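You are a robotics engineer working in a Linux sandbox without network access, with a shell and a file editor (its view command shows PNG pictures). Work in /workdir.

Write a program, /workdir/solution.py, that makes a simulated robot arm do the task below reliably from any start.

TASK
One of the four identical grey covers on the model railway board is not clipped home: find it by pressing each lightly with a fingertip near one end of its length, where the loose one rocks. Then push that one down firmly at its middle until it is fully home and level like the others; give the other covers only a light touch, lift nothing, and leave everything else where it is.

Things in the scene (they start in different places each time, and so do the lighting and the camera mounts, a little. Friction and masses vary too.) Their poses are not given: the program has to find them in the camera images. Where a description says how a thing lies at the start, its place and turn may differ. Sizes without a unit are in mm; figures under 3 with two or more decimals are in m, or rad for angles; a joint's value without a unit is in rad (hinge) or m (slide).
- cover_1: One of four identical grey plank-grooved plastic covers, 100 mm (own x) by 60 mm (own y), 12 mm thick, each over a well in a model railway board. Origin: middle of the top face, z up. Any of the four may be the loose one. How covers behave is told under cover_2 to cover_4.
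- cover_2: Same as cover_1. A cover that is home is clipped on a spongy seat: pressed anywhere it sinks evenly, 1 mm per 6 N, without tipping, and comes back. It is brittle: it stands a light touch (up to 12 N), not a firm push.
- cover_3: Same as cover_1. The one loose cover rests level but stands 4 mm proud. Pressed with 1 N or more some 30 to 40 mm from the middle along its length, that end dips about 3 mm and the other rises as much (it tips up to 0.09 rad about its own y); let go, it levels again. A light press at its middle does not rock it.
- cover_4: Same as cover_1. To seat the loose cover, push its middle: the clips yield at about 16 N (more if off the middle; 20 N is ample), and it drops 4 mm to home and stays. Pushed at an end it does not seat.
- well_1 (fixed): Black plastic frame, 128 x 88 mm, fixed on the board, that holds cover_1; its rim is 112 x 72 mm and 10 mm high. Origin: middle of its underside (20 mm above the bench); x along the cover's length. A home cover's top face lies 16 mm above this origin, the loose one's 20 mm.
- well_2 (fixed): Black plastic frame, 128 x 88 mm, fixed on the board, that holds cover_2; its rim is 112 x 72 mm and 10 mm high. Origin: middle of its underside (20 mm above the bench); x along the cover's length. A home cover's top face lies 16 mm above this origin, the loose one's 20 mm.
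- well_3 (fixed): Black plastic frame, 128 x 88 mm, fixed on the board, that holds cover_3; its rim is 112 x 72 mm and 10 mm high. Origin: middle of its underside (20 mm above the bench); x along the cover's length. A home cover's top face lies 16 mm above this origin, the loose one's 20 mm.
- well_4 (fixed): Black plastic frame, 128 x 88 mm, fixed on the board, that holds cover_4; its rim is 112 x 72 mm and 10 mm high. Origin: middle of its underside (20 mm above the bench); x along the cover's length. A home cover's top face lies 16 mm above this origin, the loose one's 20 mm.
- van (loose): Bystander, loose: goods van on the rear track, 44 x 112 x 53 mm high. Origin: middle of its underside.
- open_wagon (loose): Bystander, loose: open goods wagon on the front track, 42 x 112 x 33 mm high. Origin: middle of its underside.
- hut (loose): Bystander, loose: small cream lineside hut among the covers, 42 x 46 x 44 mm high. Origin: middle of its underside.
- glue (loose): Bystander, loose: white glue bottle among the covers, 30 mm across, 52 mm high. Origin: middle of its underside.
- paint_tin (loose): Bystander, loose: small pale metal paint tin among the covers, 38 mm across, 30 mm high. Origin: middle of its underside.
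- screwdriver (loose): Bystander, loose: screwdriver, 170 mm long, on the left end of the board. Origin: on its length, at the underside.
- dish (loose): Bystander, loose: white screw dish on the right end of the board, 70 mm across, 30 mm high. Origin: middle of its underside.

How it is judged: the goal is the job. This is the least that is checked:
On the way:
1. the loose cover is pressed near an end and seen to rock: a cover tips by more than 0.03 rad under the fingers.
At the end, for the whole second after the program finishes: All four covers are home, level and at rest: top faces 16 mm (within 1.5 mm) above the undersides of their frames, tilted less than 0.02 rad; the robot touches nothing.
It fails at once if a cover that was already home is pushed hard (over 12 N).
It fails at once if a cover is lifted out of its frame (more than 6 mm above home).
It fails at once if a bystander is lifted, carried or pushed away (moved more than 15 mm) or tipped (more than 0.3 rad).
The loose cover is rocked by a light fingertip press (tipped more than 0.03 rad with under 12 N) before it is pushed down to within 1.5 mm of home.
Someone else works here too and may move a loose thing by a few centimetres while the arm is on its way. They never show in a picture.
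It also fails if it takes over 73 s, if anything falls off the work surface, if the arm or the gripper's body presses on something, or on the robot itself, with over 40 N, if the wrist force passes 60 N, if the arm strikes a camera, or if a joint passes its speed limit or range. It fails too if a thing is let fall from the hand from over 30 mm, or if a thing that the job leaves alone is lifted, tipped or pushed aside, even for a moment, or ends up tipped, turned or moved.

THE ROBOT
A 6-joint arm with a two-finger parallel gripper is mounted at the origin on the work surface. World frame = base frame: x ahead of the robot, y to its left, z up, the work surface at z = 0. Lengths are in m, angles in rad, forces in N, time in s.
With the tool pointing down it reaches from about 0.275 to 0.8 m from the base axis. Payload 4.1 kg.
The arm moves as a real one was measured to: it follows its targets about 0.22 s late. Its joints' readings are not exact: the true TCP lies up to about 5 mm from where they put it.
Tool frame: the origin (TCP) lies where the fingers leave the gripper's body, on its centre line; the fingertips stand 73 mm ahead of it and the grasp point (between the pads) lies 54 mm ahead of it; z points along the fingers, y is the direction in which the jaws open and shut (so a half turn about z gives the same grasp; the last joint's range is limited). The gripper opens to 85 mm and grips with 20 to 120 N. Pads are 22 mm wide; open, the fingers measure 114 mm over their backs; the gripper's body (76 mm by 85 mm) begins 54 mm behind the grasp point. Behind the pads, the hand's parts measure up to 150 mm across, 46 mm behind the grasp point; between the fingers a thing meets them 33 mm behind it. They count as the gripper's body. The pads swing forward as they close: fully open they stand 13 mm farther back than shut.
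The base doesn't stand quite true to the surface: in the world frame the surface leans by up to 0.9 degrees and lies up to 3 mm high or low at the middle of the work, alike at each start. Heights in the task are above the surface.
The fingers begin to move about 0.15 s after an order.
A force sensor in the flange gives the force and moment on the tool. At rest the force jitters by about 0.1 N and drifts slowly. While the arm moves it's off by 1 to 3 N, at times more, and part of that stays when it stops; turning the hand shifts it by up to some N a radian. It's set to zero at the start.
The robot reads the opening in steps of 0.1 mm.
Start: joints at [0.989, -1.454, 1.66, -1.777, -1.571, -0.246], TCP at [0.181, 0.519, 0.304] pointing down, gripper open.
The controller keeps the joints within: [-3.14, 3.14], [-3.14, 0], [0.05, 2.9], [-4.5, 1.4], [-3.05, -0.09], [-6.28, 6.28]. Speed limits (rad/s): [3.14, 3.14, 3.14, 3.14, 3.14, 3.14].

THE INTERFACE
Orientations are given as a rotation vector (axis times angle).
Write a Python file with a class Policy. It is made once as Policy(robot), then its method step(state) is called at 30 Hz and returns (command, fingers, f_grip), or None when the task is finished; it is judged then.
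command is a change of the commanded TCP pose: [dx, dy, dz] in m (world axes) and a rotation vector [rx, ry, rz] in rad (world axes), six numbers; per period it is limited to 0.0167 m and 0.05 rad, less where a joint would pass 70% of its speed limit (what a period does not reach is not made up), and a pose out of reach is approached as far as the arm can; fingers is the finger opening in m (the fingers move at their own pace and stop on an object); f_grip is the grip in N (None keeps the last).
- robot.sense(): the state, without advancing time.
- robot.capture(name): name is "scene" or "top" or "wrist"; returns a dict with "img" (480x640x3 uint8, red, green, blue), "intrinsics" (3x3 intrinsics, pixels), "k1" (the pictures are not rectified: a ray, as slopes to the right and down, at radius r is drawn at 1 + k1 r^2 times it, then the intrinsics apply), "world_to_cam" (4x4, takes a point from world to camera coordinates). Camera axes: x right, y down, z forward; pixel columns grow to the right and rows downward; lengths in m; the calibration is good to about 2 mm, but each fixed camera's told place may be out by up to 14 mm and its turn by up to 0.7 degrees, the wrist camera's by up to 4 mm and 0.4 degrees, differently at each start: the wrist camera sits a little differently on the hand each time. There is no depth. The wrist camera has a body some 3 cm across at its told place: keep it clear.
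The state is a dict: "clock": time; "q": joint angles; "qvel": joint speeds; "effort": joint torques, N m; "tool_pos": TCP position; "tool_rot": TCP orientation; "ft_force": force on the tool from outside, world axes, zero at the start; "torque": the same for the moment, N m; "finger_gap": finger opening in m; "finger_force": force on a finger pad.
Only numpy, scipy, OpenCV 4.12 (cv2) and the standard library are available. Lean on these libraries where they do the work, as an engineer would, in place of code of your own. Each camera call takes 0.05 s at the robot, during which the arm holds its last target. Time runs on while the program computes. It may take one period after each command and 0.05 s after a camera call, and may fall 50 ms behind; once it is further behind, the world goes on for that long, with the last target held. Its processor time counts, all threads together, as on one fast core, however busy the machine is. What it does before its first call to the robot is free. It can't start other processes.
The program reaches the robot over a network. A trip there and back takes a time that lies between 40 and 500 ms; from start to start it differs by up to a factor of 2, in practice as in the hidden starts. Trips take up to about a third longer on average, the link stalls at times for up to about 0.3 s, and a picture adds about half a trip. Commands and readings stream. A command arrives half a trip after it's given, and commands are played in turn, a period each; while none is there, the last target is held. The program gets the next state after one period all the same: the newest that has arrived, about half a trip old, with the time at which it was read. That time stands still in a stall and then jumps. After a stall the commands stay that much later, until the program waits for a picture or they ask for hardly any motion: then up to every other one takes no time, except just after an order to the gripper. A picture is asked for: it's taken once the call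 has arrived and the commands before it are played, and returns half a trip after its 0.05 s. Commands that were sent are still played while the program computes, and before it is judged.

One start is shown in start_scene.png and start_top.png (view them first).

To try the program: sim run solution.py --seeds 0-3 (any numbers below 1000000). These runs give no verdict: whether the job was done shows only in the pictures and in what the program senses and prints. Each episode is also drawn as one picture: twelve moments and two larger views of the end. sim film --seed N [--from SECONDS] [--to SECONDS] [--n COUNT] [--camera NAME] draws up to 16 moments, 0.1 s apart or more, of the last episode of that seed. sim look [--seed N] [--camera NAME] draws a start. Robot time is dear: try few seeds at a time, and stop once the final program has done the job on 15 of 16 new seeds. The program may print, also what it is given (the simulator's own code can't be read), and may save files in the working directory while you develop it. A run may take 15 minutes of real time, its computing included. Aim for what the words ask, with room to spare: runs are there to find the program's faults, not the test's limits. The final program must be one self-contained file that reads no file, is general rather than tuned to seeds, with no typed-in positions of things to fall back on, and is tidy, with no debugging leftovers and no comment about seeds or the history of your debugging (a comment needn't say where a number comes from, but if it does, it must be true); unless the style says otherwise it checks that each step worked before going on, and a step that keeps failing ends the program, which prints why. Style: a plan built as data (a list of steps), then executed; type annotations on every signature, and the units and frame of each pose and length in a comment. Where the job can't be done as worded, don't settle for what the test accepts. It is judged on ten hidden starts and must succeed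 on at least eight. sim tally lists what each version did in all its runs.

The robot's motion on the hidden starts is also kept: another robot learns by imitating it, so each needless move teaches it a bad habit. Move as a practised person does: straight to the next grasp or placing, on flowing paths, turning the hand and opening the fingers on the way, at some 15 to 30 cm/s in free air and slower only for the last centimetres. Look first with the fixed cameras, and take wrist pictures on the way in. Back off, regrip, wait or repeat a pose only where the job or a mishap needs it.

View /workdir/start_scene.png

View /workdir/start_top.png

```bash
cd /workdir; ls -la; sim --help; sim run --help; sim look --help; sim film --help; nproc; python3 -c "import cv2,scipy,numpy;print(cv2.__version__,scipy.__version__,numpy.__version__)"
```

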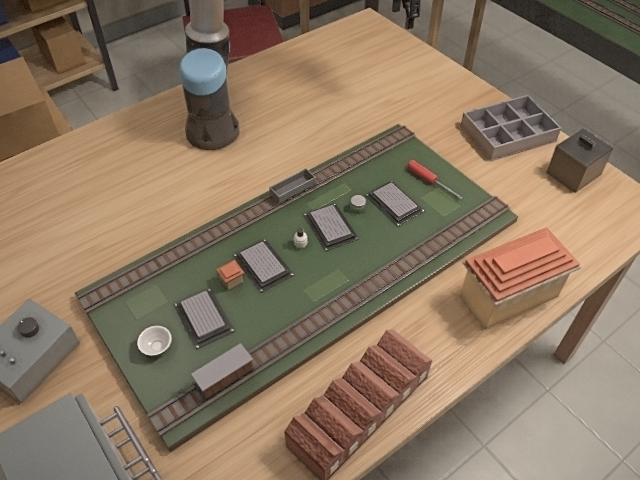

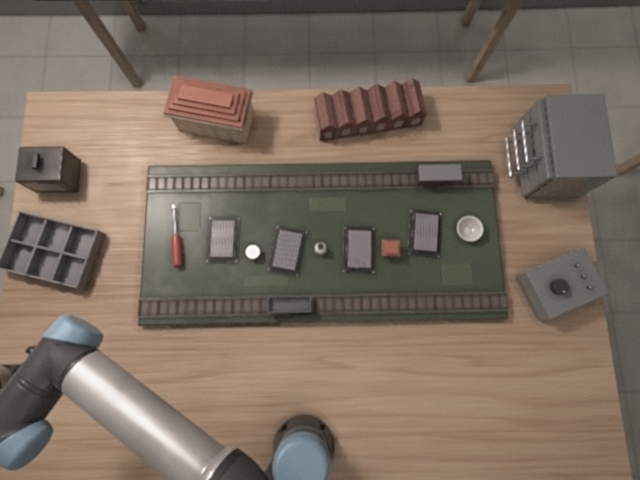

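```text
total 840
drwxr-xr-x  3 agent agent   4096 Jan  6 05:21 .
drwxr-xr-x 23 root  root    4096 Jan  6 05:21 ..
drwxr-xr-x  2 agent agent   4096 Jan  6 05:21 pics
-rw-r--r--  1 agent agent 466046 Jan  1  1970 start_scene.png
-rw-r--r--  1 agent agent 377021 Jan  1  1970 start_top.png
usage: sim [-h] {run,look,film,tally} ...

positional arguments:
  {run,look,film,tally}

options:
  -h, --help            show this help message and exit
usage: sim run [-h] [--seeds SEEDS] [--film] program

positional arguments:
  program

options:
  -h, --help     show this help message and exit
  --seeds SEEDS
  --film
usage: sim look [-h] [--seed SEED] [--camera CAMERA]

options:
  -h, --help       show this help message and exit
  --seed SEED
  --camera CAMERA
usage: sim film [-h] [--seed SEED] [--from START] [--to STOP] [--n N]
                [--camera CAMERA]

options:
  -h, --help       show this help message and exit
  --seed SEED
  --from START
  --to STOP
  --n N
  --camera CAMERA
4
4.12.0 1.16.1 2.3.5
```

```bash
cd /workdir; mkdir -p dev; cat > dev/grab.py <<'E'
import numpy as np, pickle, time, os
class Policy:
    def __init__(s, robot):
        s.r=robot
        d={'state':robot.sense()}
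        for n in ('top','scene','wrist'):
            d[n]=robot.capture(n); print(n, robot.sense()['clock'])
        np.set_printoptions(precision=4,suppress=True)
        print(d['state'])
        for n in ('top','scene','wrist'):
            print(n,d[n]['intrinsics'],d[n]['k1'],np.linalg.inv(d[n]['world_to_cam']), d[n].keys())
        k=len([f for f in os.listdir('/workdir/dev') if f.startswith('g_')])
        pickle.dump(d,open('/workdir/dev/g_%d.pkl'%k,'wb'))
    def step(s,st): return None
E
sim run dev/grab.py --seeds 0-1; ls dev pics; sim look --seed 0 --camera wrist
```

```text
seed 0: ran (1.67 s)
  peaks (forces smoothed over 0.04 s; joint_speed as a share of its limit): {'wrist_N': 0.03, 'joint_speed': 0.0}
  printed:
    top 0.1
    scene 0.225
    wrist 0.35
    {'clock': 0.0, 'q': array([ 0.9889, -1.4535,  1.66  , -1.7773, -1.5708, -0.2461]), 'qvel': array([ 0.0013, -0.0007, -0.0026, -0.001 , -0.0021, -0.0001]), 'effort': array([ -0.4306, -27.633 , -22.7183,  -2.5349,  -0.0268,   0.0037]), 'tool_pos': array([0.1812, 0.5193, 0.3039]), 'tool_rot': array([ 2.5614,  1.819 , -0.    ]), 'ft_force': array([0., 0., 0.]), 'torque': array([-0.    , -0.0004,  0.0003]), 'finger_force': 0.0, 'finger_gap': 0.08537600000000001}
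    top [[477.3651   0.     316.2934]
     [  0.     477.3651 235.0457]
     [  0.       0.       1.    ]] 0.027507019333792893 [[-0.0283 -0.9768  0.2125  0.2594]
     [-0.9995  0.0298  0.0039 -0.0416]
     [-0.0101 -0.2123 -0.9772  1.29  ]
     [ 0.      0.      0.      1.    ]] dict_keys(['img', 'intrinsics', 'k1', 'world_to_cam'])
    scene [[610.7416   0.     314.6992]
     [  0.     610.7416 238.4523]
     [  0.       0.       1.    ]] -0.0891410350012724 [[ 0.6035  0.6078 -0.5162  1.226 ]
     [ 0.7974 -0.4581  0.3929 -0.5655]
     [ 0.0023 -0.6487 -0.7611  1.135 ]
     [ 0.      0.      0.      1.    ]] dict_keys(['img', 'intrinsics', 'k1', 'world_to_cam'])
    wrist [[385.6784   0.     319.5899]
     [  0.     385.6784 241.1589]
     [  0.       0.       1.    ]] -0.0567416322328538 [[ 0.9437 -0.3173 -0.0939  0.2053]
     [-0.3309 -0.9052 -0.2665  0.5872]
     [-0.0004  0.2826 -0.9593  0.3735]
     [ 0.      0.      0.      1.    ]] dict_keys(['img', 'intrinsics', 'k1', 'world_to_cam'])
seed 1: ran (1.71 s)
  peaks (forces smoothed over 0.04 s; joint_speed as a share of its limit): {'wrist_N': 0.03, 'joint_speed': 0.0}
  printed:
    top 0.1
    scene 0.2417
    wrist 0.3833
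    {'clock': 0.0, 'q': array([ 0.9889, -1.4535,  1.66  , -1.7773, -1.5708, -0.2461]), 'qvel': array([-0.0005,  0.0005, -0.0023, -0.0001,  0.0028,  0.0022]), 'effort': array([ -0.4286, -27.6452, -22.7137,  -2.5335,  -0.0165,   0.0086]), 'tool_pos': array([0.1812, 0.5193, 0.3039]), 'tool_rot': array([-2.5614, -1.819 , -0.    ]), 'ft_force': array([0., 0., 0.]), 'torque': array([0.005 , 0.0033, 0.0019]), 'finger_force': 0.0, 'finger_gap': 0.08537600000000001}
    top [[477.3651   0.     316.2934]
     [  0.     477.3651 235.0457]
     [  0.       0.       1.    ]] 0.027507019333792893 [[-0.0368 -0.9748  0.22    0.2322]
     [-0.9991  0.0408  0.0136 -0.0281]
     [-0.0223 -0.2193 -0.9754  1.3052]
     [ 0.      0.      0.      1.    ]] dict_keys(['img', 'intrinsics', 'k1', 'world_to_cam'])
    scene [[610.7416   0.     314.6992]
     [  0.     610.7416 238.4523]
     [  0.       0.       1.    ]] -0.0891410350012724 [[ 0.6165  0.592  -0.5191  1.2316]
     [ 0.7873 -0.4566  0.4143 -0.5842]
     [ 0.0082 -0.6641 -0.7476  1.0888]
     [ 0.      0.      0.      1.    ]] dict_keys(['img', 'intrinsics', 'k1', 'world_to_cam'])
    wrist [[385.6784   0.     319.5899]
     [  0.     385.6784 241.1589]
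     [  0.       0.       1.    ]] -0.0567416322328538 [[ 0.9437 -0.3173 -0.0939  0.2053]
     [-0.3309 -0.9052 -0.2665  0.5872]
     [-0.0004  0.2826 -0.9593  0.3735]
     [ 0.      0.      0.      1.    ]] dict_keys(['img', 'intrinsics', 'k1', 'world_to_cam'])
2 run
dev:
g_0.pkl
g_1.pkl
grab.py

pics:
picture: /workdir/pics/look_1.png
```

```bash
cd /workdir; sim run dev/grab.py --seeds 2-7 | grep -E "^seed|^    (top|scene|wrist) 0"; cat > dev/v.py <<'E'
import pickle,cv2,numpy as np
ims=[]
def rect(c,z,res=0.001):
    xs=np.arange(0.85,0.25,-res); ys=np.arange(0.55,-0.55,-res)
    X,Y=np.meshgrid(xs,ys,indexing='ij')
    P=np.stack([X,Y,np.full_like(X,z),np.ones_like(X)],-1)@c['world_to_cam'].T
    u=P[...,:2]/P[...,2:3]; u=u*(1+c['k1']*(u**2).sum(-1,keepdims=True))
    K=c['intrinsics']
    return cv2.remap(c['img'],(u[...,0]*K[0,0]+K[0,2]).astype('f4'),(u[...,1]*K[1,1]+K[1,2]).astype('f4'),cv2.INTER_CUBIC)
for a in (0,4):
  rows=[]
  for k in range(a,a+4):
    d=pickle.load(open(f'dev/g_{k}.pkl','rb'))
    rows.append(np.hstack([rect(d['top'],.036)[50:550,50:-50],rect(d['scene'],.036)[50:550,50:-50]]))
  cv2.imwrite(f'dev/r{a}.png',np.vstack(rows)[...,::-1])
E
python3 dev/v.py
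```

View /workdir/dev/r0.png

View /workdir/dev/r4.png

View /workdir/pics/look_1.png

```text
seed 2: ran (1.83 s)
    top 0.2167
    scene 0.3667
    wrist 0.5
seed 3: ran (1.67 s)
    top 0.1
    scene 0.2333
    wrist 0.3417
seed 4: ran (1.67 s)
    top 0.1083
    scene 0.2167
    wrist 0.35
seed 5: ran (1.92 s)
    top 0.1
    scene 0.4667
    wrist 0.5833
seed 6: ran (1.69 s)
    top 0.1
    scene 0.2583
    wrist 0.3667
seed 7: ran (1.76 s)
    top 0.1083
    scene 0.2667
    wrist 0.425
```

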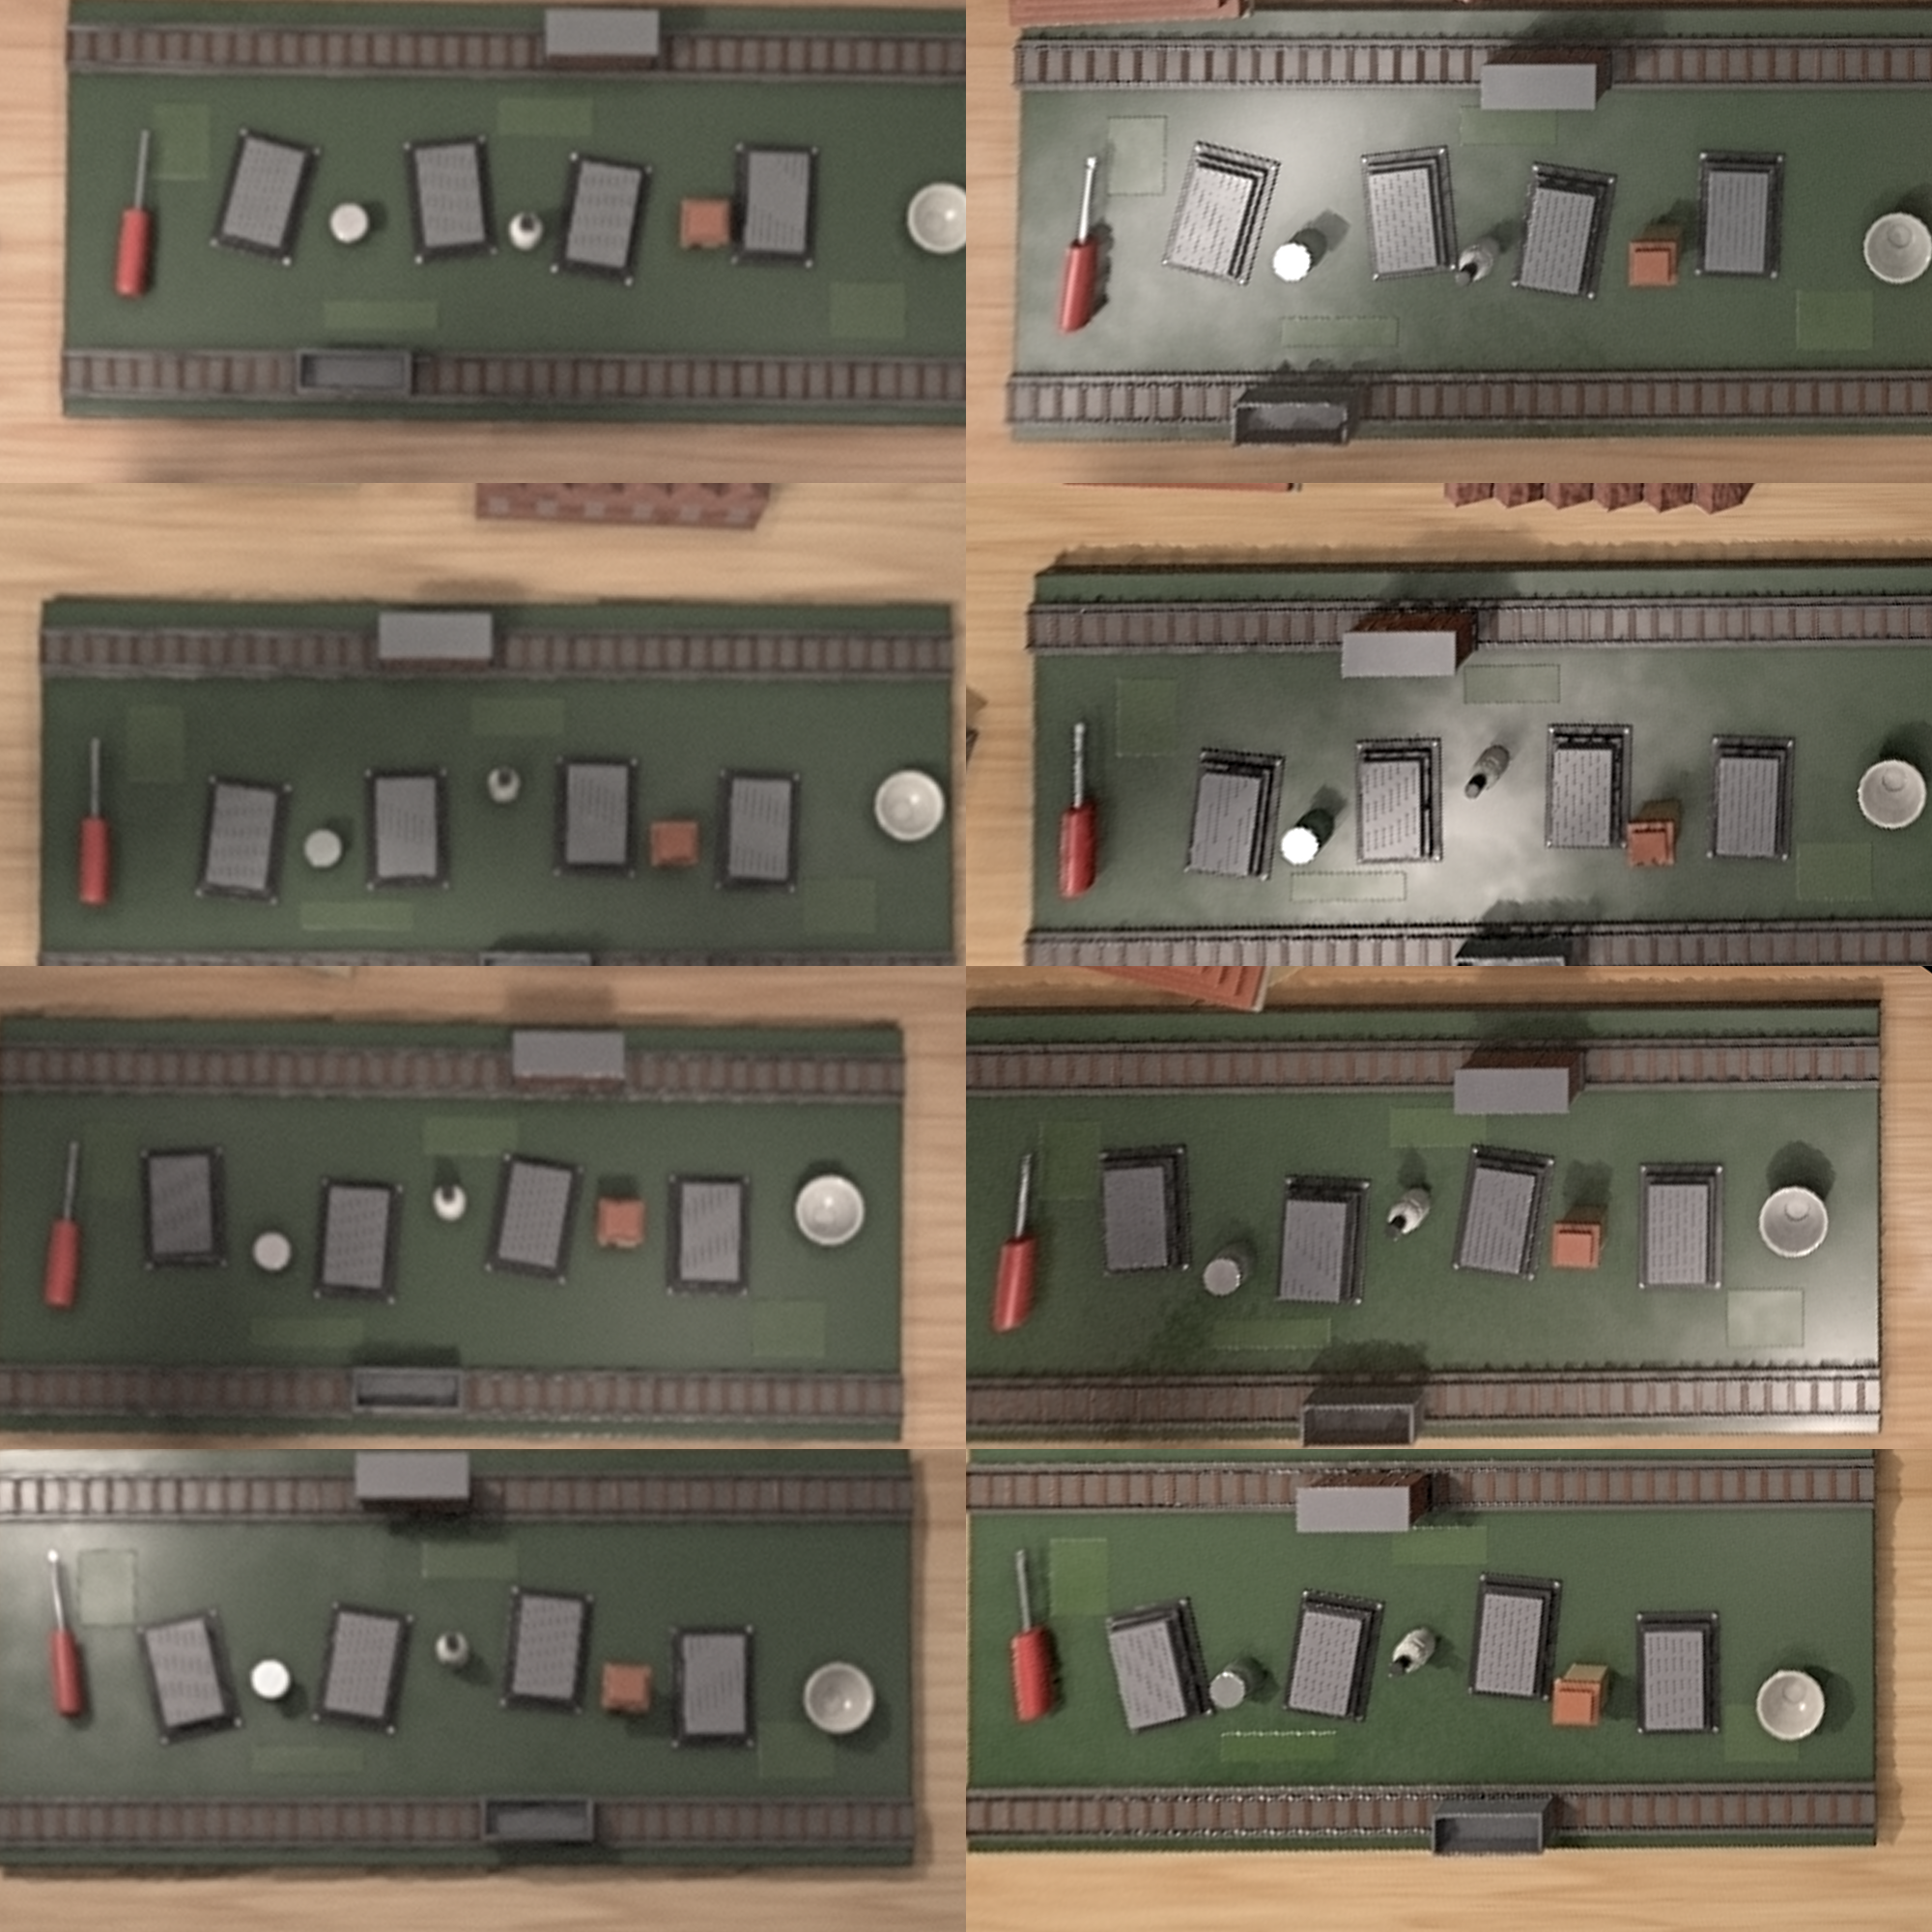

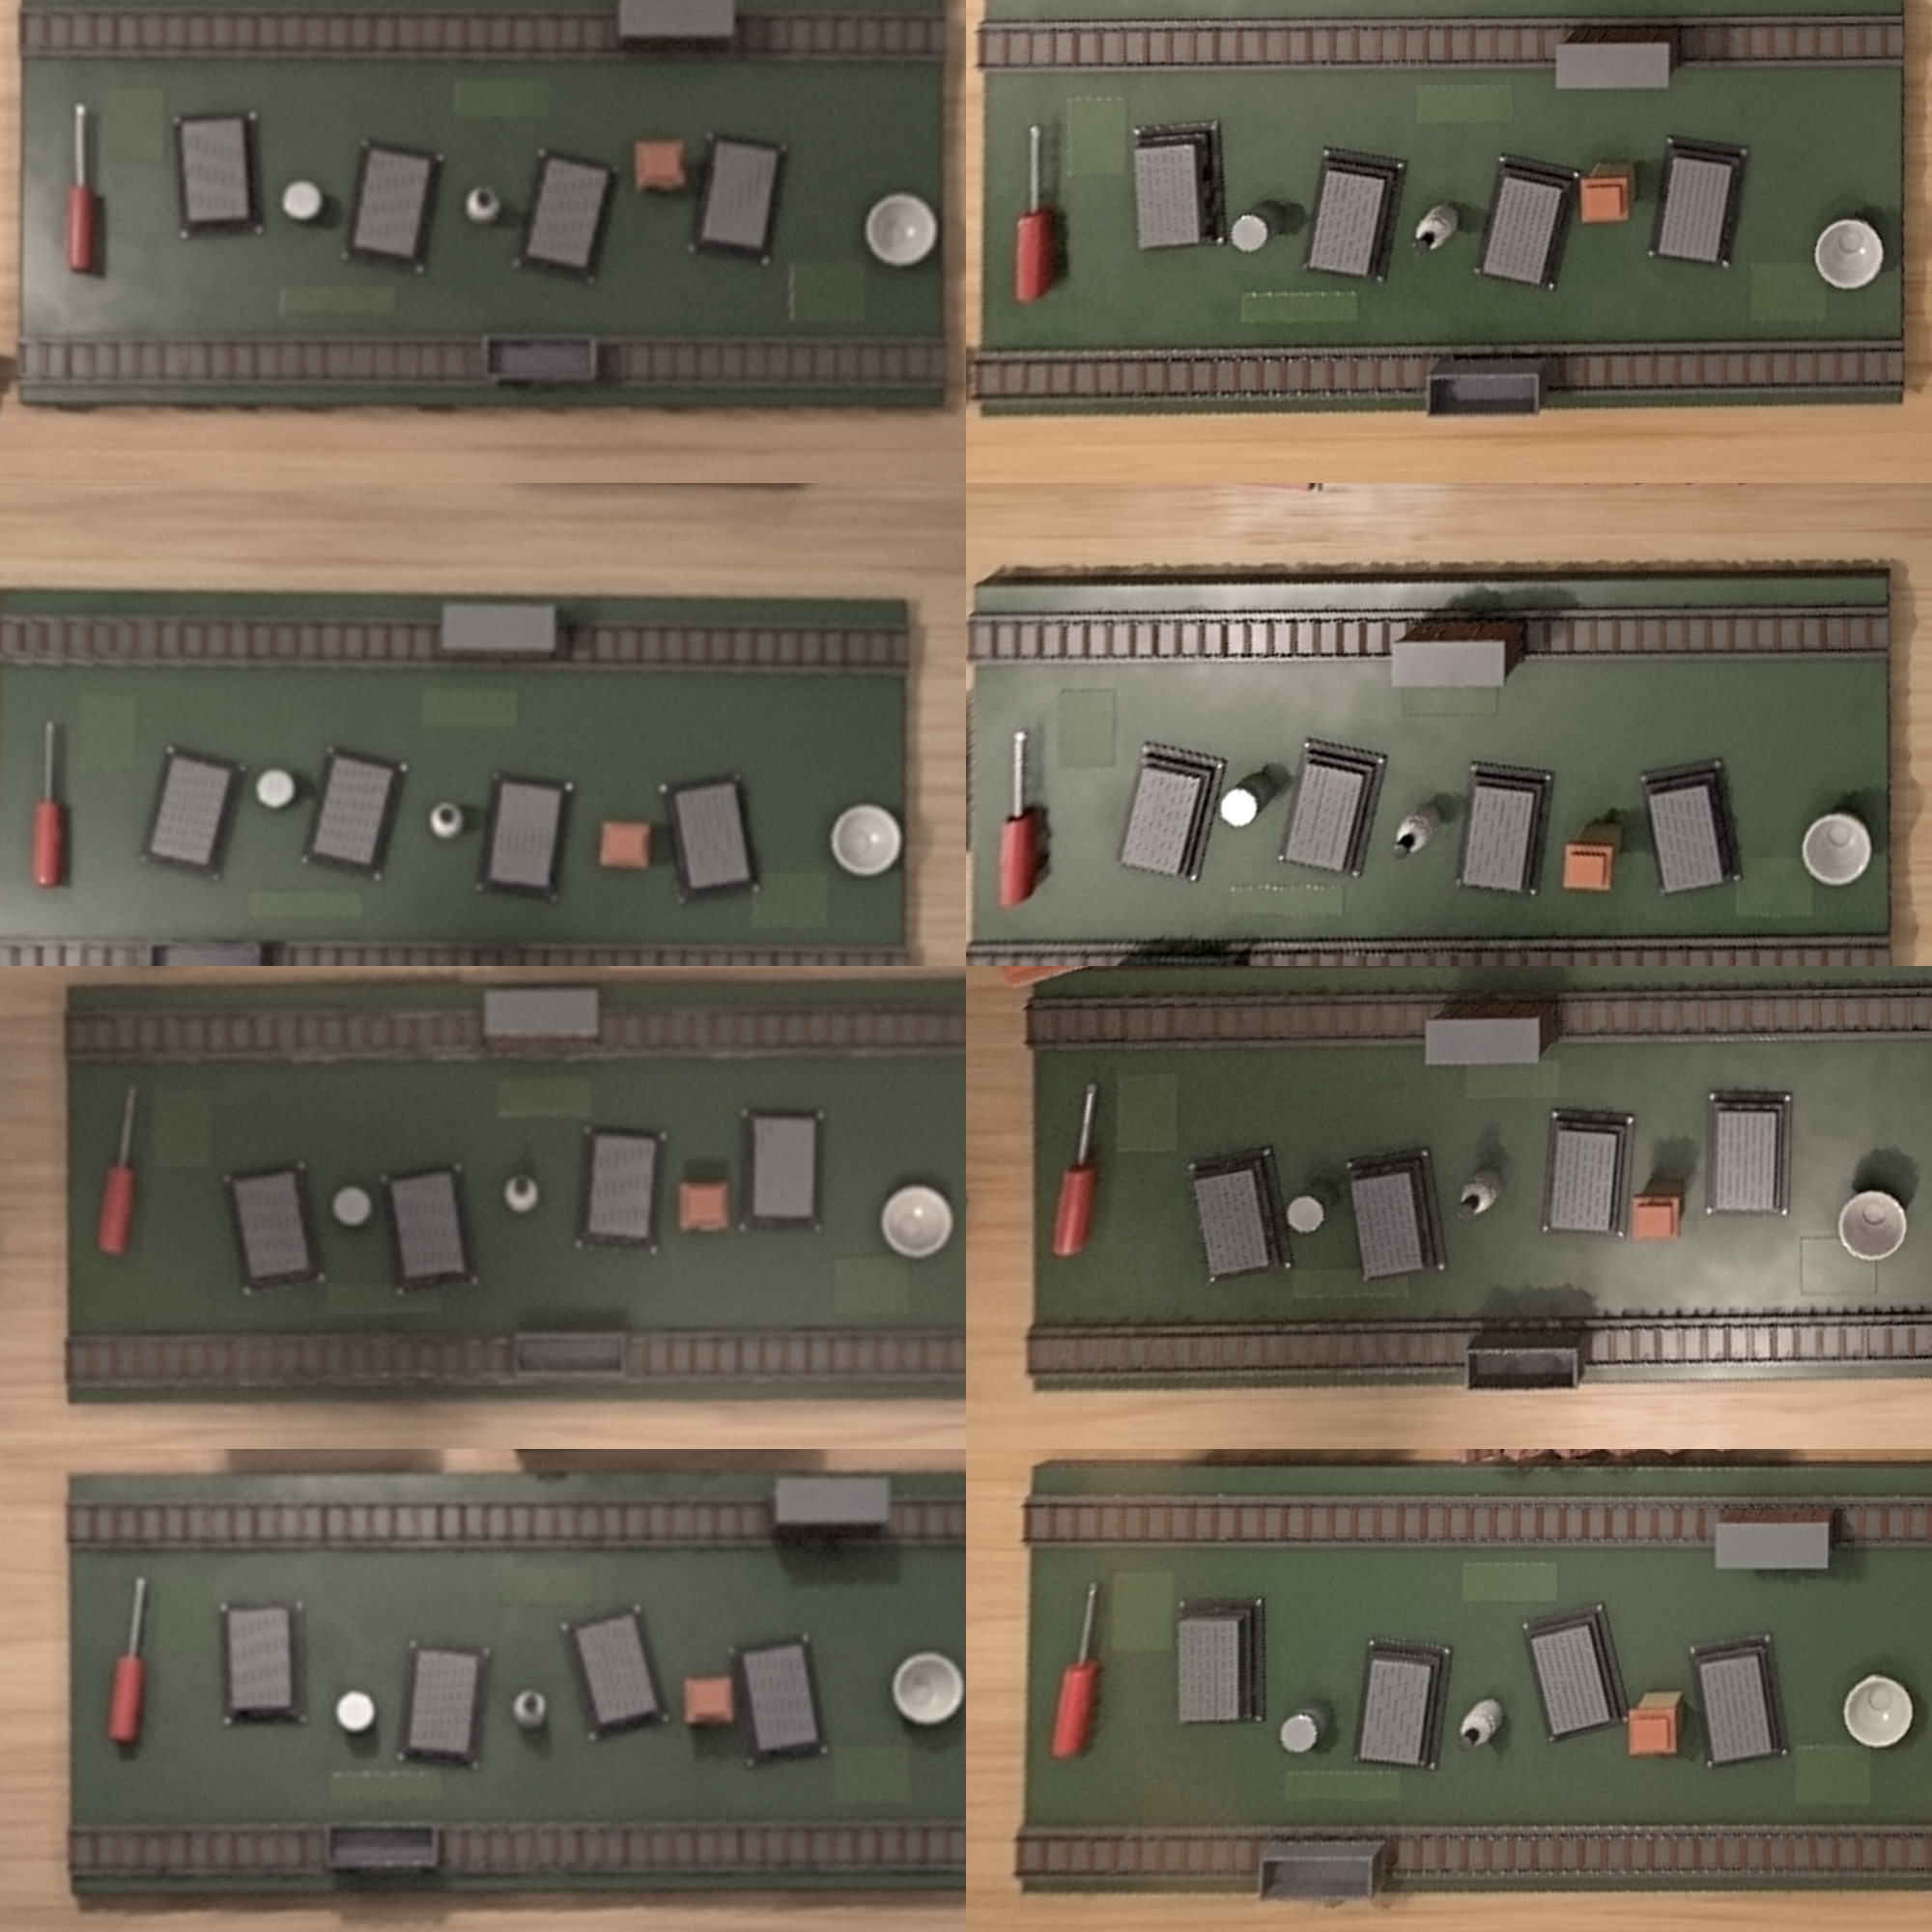

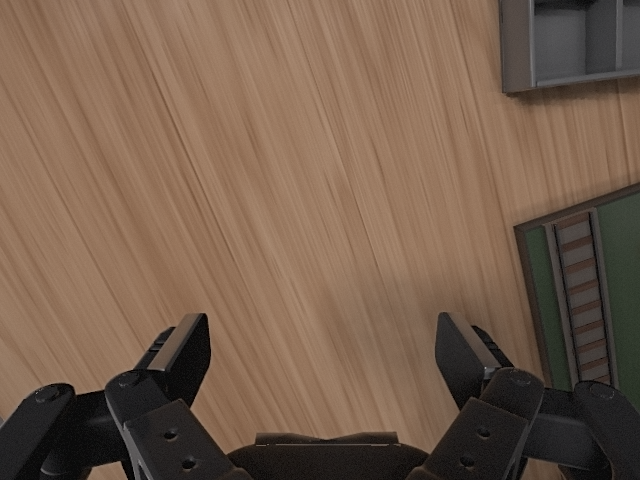

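```bash
cd /workdir; cat > dev/coarse.py <<'E'
import cv2, numpy as np
cv2.setNumThreads(1)
def project(shot, pts):
    T=shot['world_to_cam']; c=pts@T[:3,:3].T+T[:3,3]
    u=c[...,:2]/c[...,2:]; u=u*(1+shot['k1']*(u**2).sum(-1,keepdims=True))
    K=shot['intrinsics']; return u*K[[0,1],[0,1]]+K[:2,2]
def template(yaw,res):
    n=int(0.09/res); g=np.arange(-n,n+1)*res
    X,Y=np.meshgrid(g,g,indexing='ij')
    u=np.abs(X*np.cos(yaw)+Y*np.sin(yaw)); v=np.abs(-X*np.sin(yaw)+Y*np.cos(yaw))
    d=np.maximum(u-.05,v-.03)
    face=(d<0)&(d>-.012); ring=(d>0.001)&(d<.012)
    return face,ring,u,v,d
def find(shot,res=0.003,z=0.036):
    xs=np.arange(0.2,0.85,res); ys=np.arange(-.65,.65,res)
    X,Y=np.meshgrid(xs,ys,indexing='ij')
    px=project(shot,np.stack([X,Y,np.full_like(X,z)],-1)).astype('f4')
    im=cv2.remap(shot['img'],px,None,cv2.INTER_LINEAR,borderMode=cv2.BORDER_REPLICATE).astype('f4')
    g=np.log(im.mean(-1)+10)
    yaws=np.radians(np.arange(-90,90,7.5)); S=[]
    for yaw in yaws:
        n=int(0.08/res); a=np.arange(-n,n+1)*res
        A,B=np.meshgrid(a,a,indexing='ij')
        d=np.maximum(np.abs(A*np.cos(yaw)+B*np.sin(yaw))-.05,np.abs(-A*np.sin(yaw)+B*np.cos(yaw))-.03)
        t=np.clip(.5-d/res,0,1).astype('f4'); m=(d<.012).astype('f4')
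        t=(t-(t*m).sum()/m.sum())*m; t/=np.linalg.norm(t)
        f=lambda i,k: cv2.filter2D(i,-1,k)
        var=f(g*g,m)-f(g,m)**2/m.sum()
        S.append(f(g,t)/np.sqrt(np.maximum(var,0)+m.sum()*.03**2))
    S=np.array(S); best=S.max(0); out=[]
    for _ in range(6):
        i,j=np.unravel_index(best.argmax(),best.shape)
        out.append((xs[i],ys[j],yaws[S[:,i,j].argmax()],best[i,j]))
        best[np.hypot(X-xs[i],Y-ys[j])<.08]=-1
    return np.array(out)
if __name__=='__main__':
    import pickle,time
    np.set_printoptions(precision=3,suppress=True,linewidth=200)
    for k in range(8):
        d=pickle.load(open(f'dev/g_{k}.pkl','rb'))
        for n in('top','scene'):
            t=time.process_time();o=find(d[n]);t=time.process_time()-t
            f=o[:4][np.argsort(-o[:4,1])]
            print(k,n,round(t,2),o[:,3],f[:,:3].ravel())
E
python3 dev/coarse.py
cat > dev/hover.py <<'E'
import sys; sys.path.insert(0,'/workdir/dev')
import numpy as np, pickle, os
from scipy.spatial.transform import Rotation as R
E
sed '/^if __name__/,$d' dev/coarse.py >> dev/hover.py
cat >> dev/hover.py <<'E'
class Policy:
    def __init__(s,robot):
        s.r=robot; s.st=robot.sense(); s.p=s.st['tool_pos'].copy()
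        x=R.from_rotvec(s.st['tool_rot']).as_matrix()[:,0]; s.yaw=np.arctan2(x[1],x[0])
        s.log=[]; s.shots=[]; s.g=s.run()
    def move(s,p,yaw,T):
        p0,y0=s.p.copy(),s.yaw; n=int(T*30)
        for i in range(1,n+1):
            u=i/n; u=u**3*(10-15*u+6*u*u); q=p0+(p-p0)*u; y=y0+(yaw-y0)*u
            c=np.r_[q-s.p,0,0,y-s.yaw]; s.p,s.yaw=q,y; yield c
    def hold(s,T):
        for i in range(int(T*30)): yield np.zeros(6)
    def run(s):
        top=s.r.capture('top'); o=find(top)[:4]; o=o[np.argsort(-o[:,1])]; s.top=top; s.o=o
        for k,(x,y,a,_) in enumerate(o):
            p=np.array([x-.036*np.cos(a),y-.036*np.sin(a),.036+.073+.065])
            yield from s.move(p,a+np.pi/2,2.5 if k==0 else 1.3)
            s.shots.append((k,s.st,s.r.capture('wrist')))
            yield from s.hold(.7)
            s.shots.append((k,s.st,s.r.capture('wrist')))
            if k==0:
                yield from s.move(p-[0,0,.045],a+np.pi/2,.6)
                s.shots.append((k,s.st,s.r.capture('wrist')))
                for i in range(30):
                    s.p=s.p-[0,0,.004/30]; yield np.array([0,0,-.004/30,0,0,0])
                yield from s.hold(.7)
                s.shots.append((k,s.st,s.r.capture('wrist')))
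                yield from s.move(p,a+np.pi/2,.6)
    def step(s,st):
        s.st=st; c=next(s.g,None)
        s.log.append(np.r_[st['clock'],s.p,st['tool_pos'],st['ft_force'],st['torque'],st['finger_gap']])
        if c is None:
            k=len([f for f in os.listdir('/workdir/dev') if f.startswith('h_')])
            pickle.dump((s.o,s.shots,np.array(s.log)),open('/workdir/dev/h_%d.pkl'%k,'wb')); return None
        return c,0.0,40
E
python3 -c "import matplotlib; print(matplotlib.__version__)"
```

```text
0 top 0.51 [0.918 0.914 0.912 0.906 0.703 0.677] [ 0.602  0.229 -0.262  0.599  0.034  0.131  0.578 -0.125 -0.131  0.59  -0.305  0.   ]
0 scene 0.43 [0.872 0.816 0.756 0.696 0.643 0.63 ] [ 0.572  0.247 -0.262  0.572  0.049  0.131  0.551 -0.11  -0.131  0.569 -0.296  0.   ]
1 top 0.48 [0.942 0.941 0.917 0.907 0.658 0.651] [ 0.434  0.25  -0.131  0.443  0.079  0.     0.458 -0.116  0.     0.443 -0.287  0.   ]
1 scene 0.45 [0.825 0.689 0.683 0.64  0.632 0.618] [ 0.764  0.274 -1.571  0.446  0.232 -0.131  0.617  0.043 -1.571  0.464 -0.308  0.   ]
2 top 0.47 [0.942 0.937 0.933 0.916 0.692 0.645] [ 0.554  0.313  0.     0.521  0.133 -0.131  0.542 -0.053 -0.131  0.524 -0.236  0.   ]
2 scene 0.49 [0.874 0.852 0.846 0.829 0.652 0.622] [ 0.539  0.325  0.     0.506  0.142 -0.131  0.536 -0.05  -0.131  0.521 -0.236  0.   ]
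3 top 0.45 [0.927 0.916 0.903 0.83  0.641 0.636] [ 0.569  0.31   0.262  0.578  0.127 -0.131  0.596 -0.065 -0.131  0.557 -0.239  0.   ]
3 scene 0.43 [0.909 0.883 0.881 0.863 0.652 0.644] [ 0.566  0.313  0.262  0.578  0.13  -0.131  0.599 -0.062 -0.131  0.56  -0.233  0.   ]
4 top 0.43 [0.921 0.916 0.912 0.853 0.75  0.726] [ 0.623  0.277  0.     0.59   0.094 -0.131  0.581 -0.086 -0.262  0.599 -0.266 -0.131]
4 scene 0.45 [0.902 0.874 0.855 0.798 0.769 0.767] [ 0.599  0.295  0.     0.569  0.106 -0.131  0.56  -0.074 -0.262  0.584 -0.254 -0.131]
5 top 0.47 [0.935 0.93  0.922 0.916 0.615 0.577] [ 0.461  0.304 -0.262  0.461  0.136 -0.262  0.437 -0.044 -0.131  0.434 -0.236  0.131]
5 scene 0.48 [0.86  0.847 0.753 0.706 0.689 0.623] [ 0.452  0.301 -0.262  0.455  0.13  -0.262  0.431 -0.05  -0.131  0.431 -0.245  0.131]
6 top 0.46 [0.952 0.937 0.929 0.925 0.723 0.655] [ 0.533  0.22   0.131  0.533  0.058  0.131  0.572 -0.143 -0.131  0.593 -0.311  0.   ]
6 scene 0.47 [0.888 0.834 0.779 0.775 0.732 0.673] [ 0.533  0.226  0.131  0.533  0.064  0.131  0.578 -0.137 -0.131  0.596 -0.305  0.   ]
7 top 0.48 [0.918 0.902 0.88  0.864 0.708 0.688] [ 0.584  0.232  0.     0.539  0.04  -0.131  0.572 -0.137  0.262  0.542 -0.308  0.131]
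7 scene 0.48 [0.914 0.882 0.88  0.842 0.756 0.672] [ 0.572  0.25   0.     0.53   0.055 -0.131  0.563 -0.125  0.262  0.533 -0.296  0.131]
Traceback (most recent call last):
  File "<string>", line 1, in <module>
    import matplotlib; print(matplotlib.__version__)
    ^^^^^^^^^^^^^^^^^
ModuleNotFoundError: No module named 'matplotlib'
```

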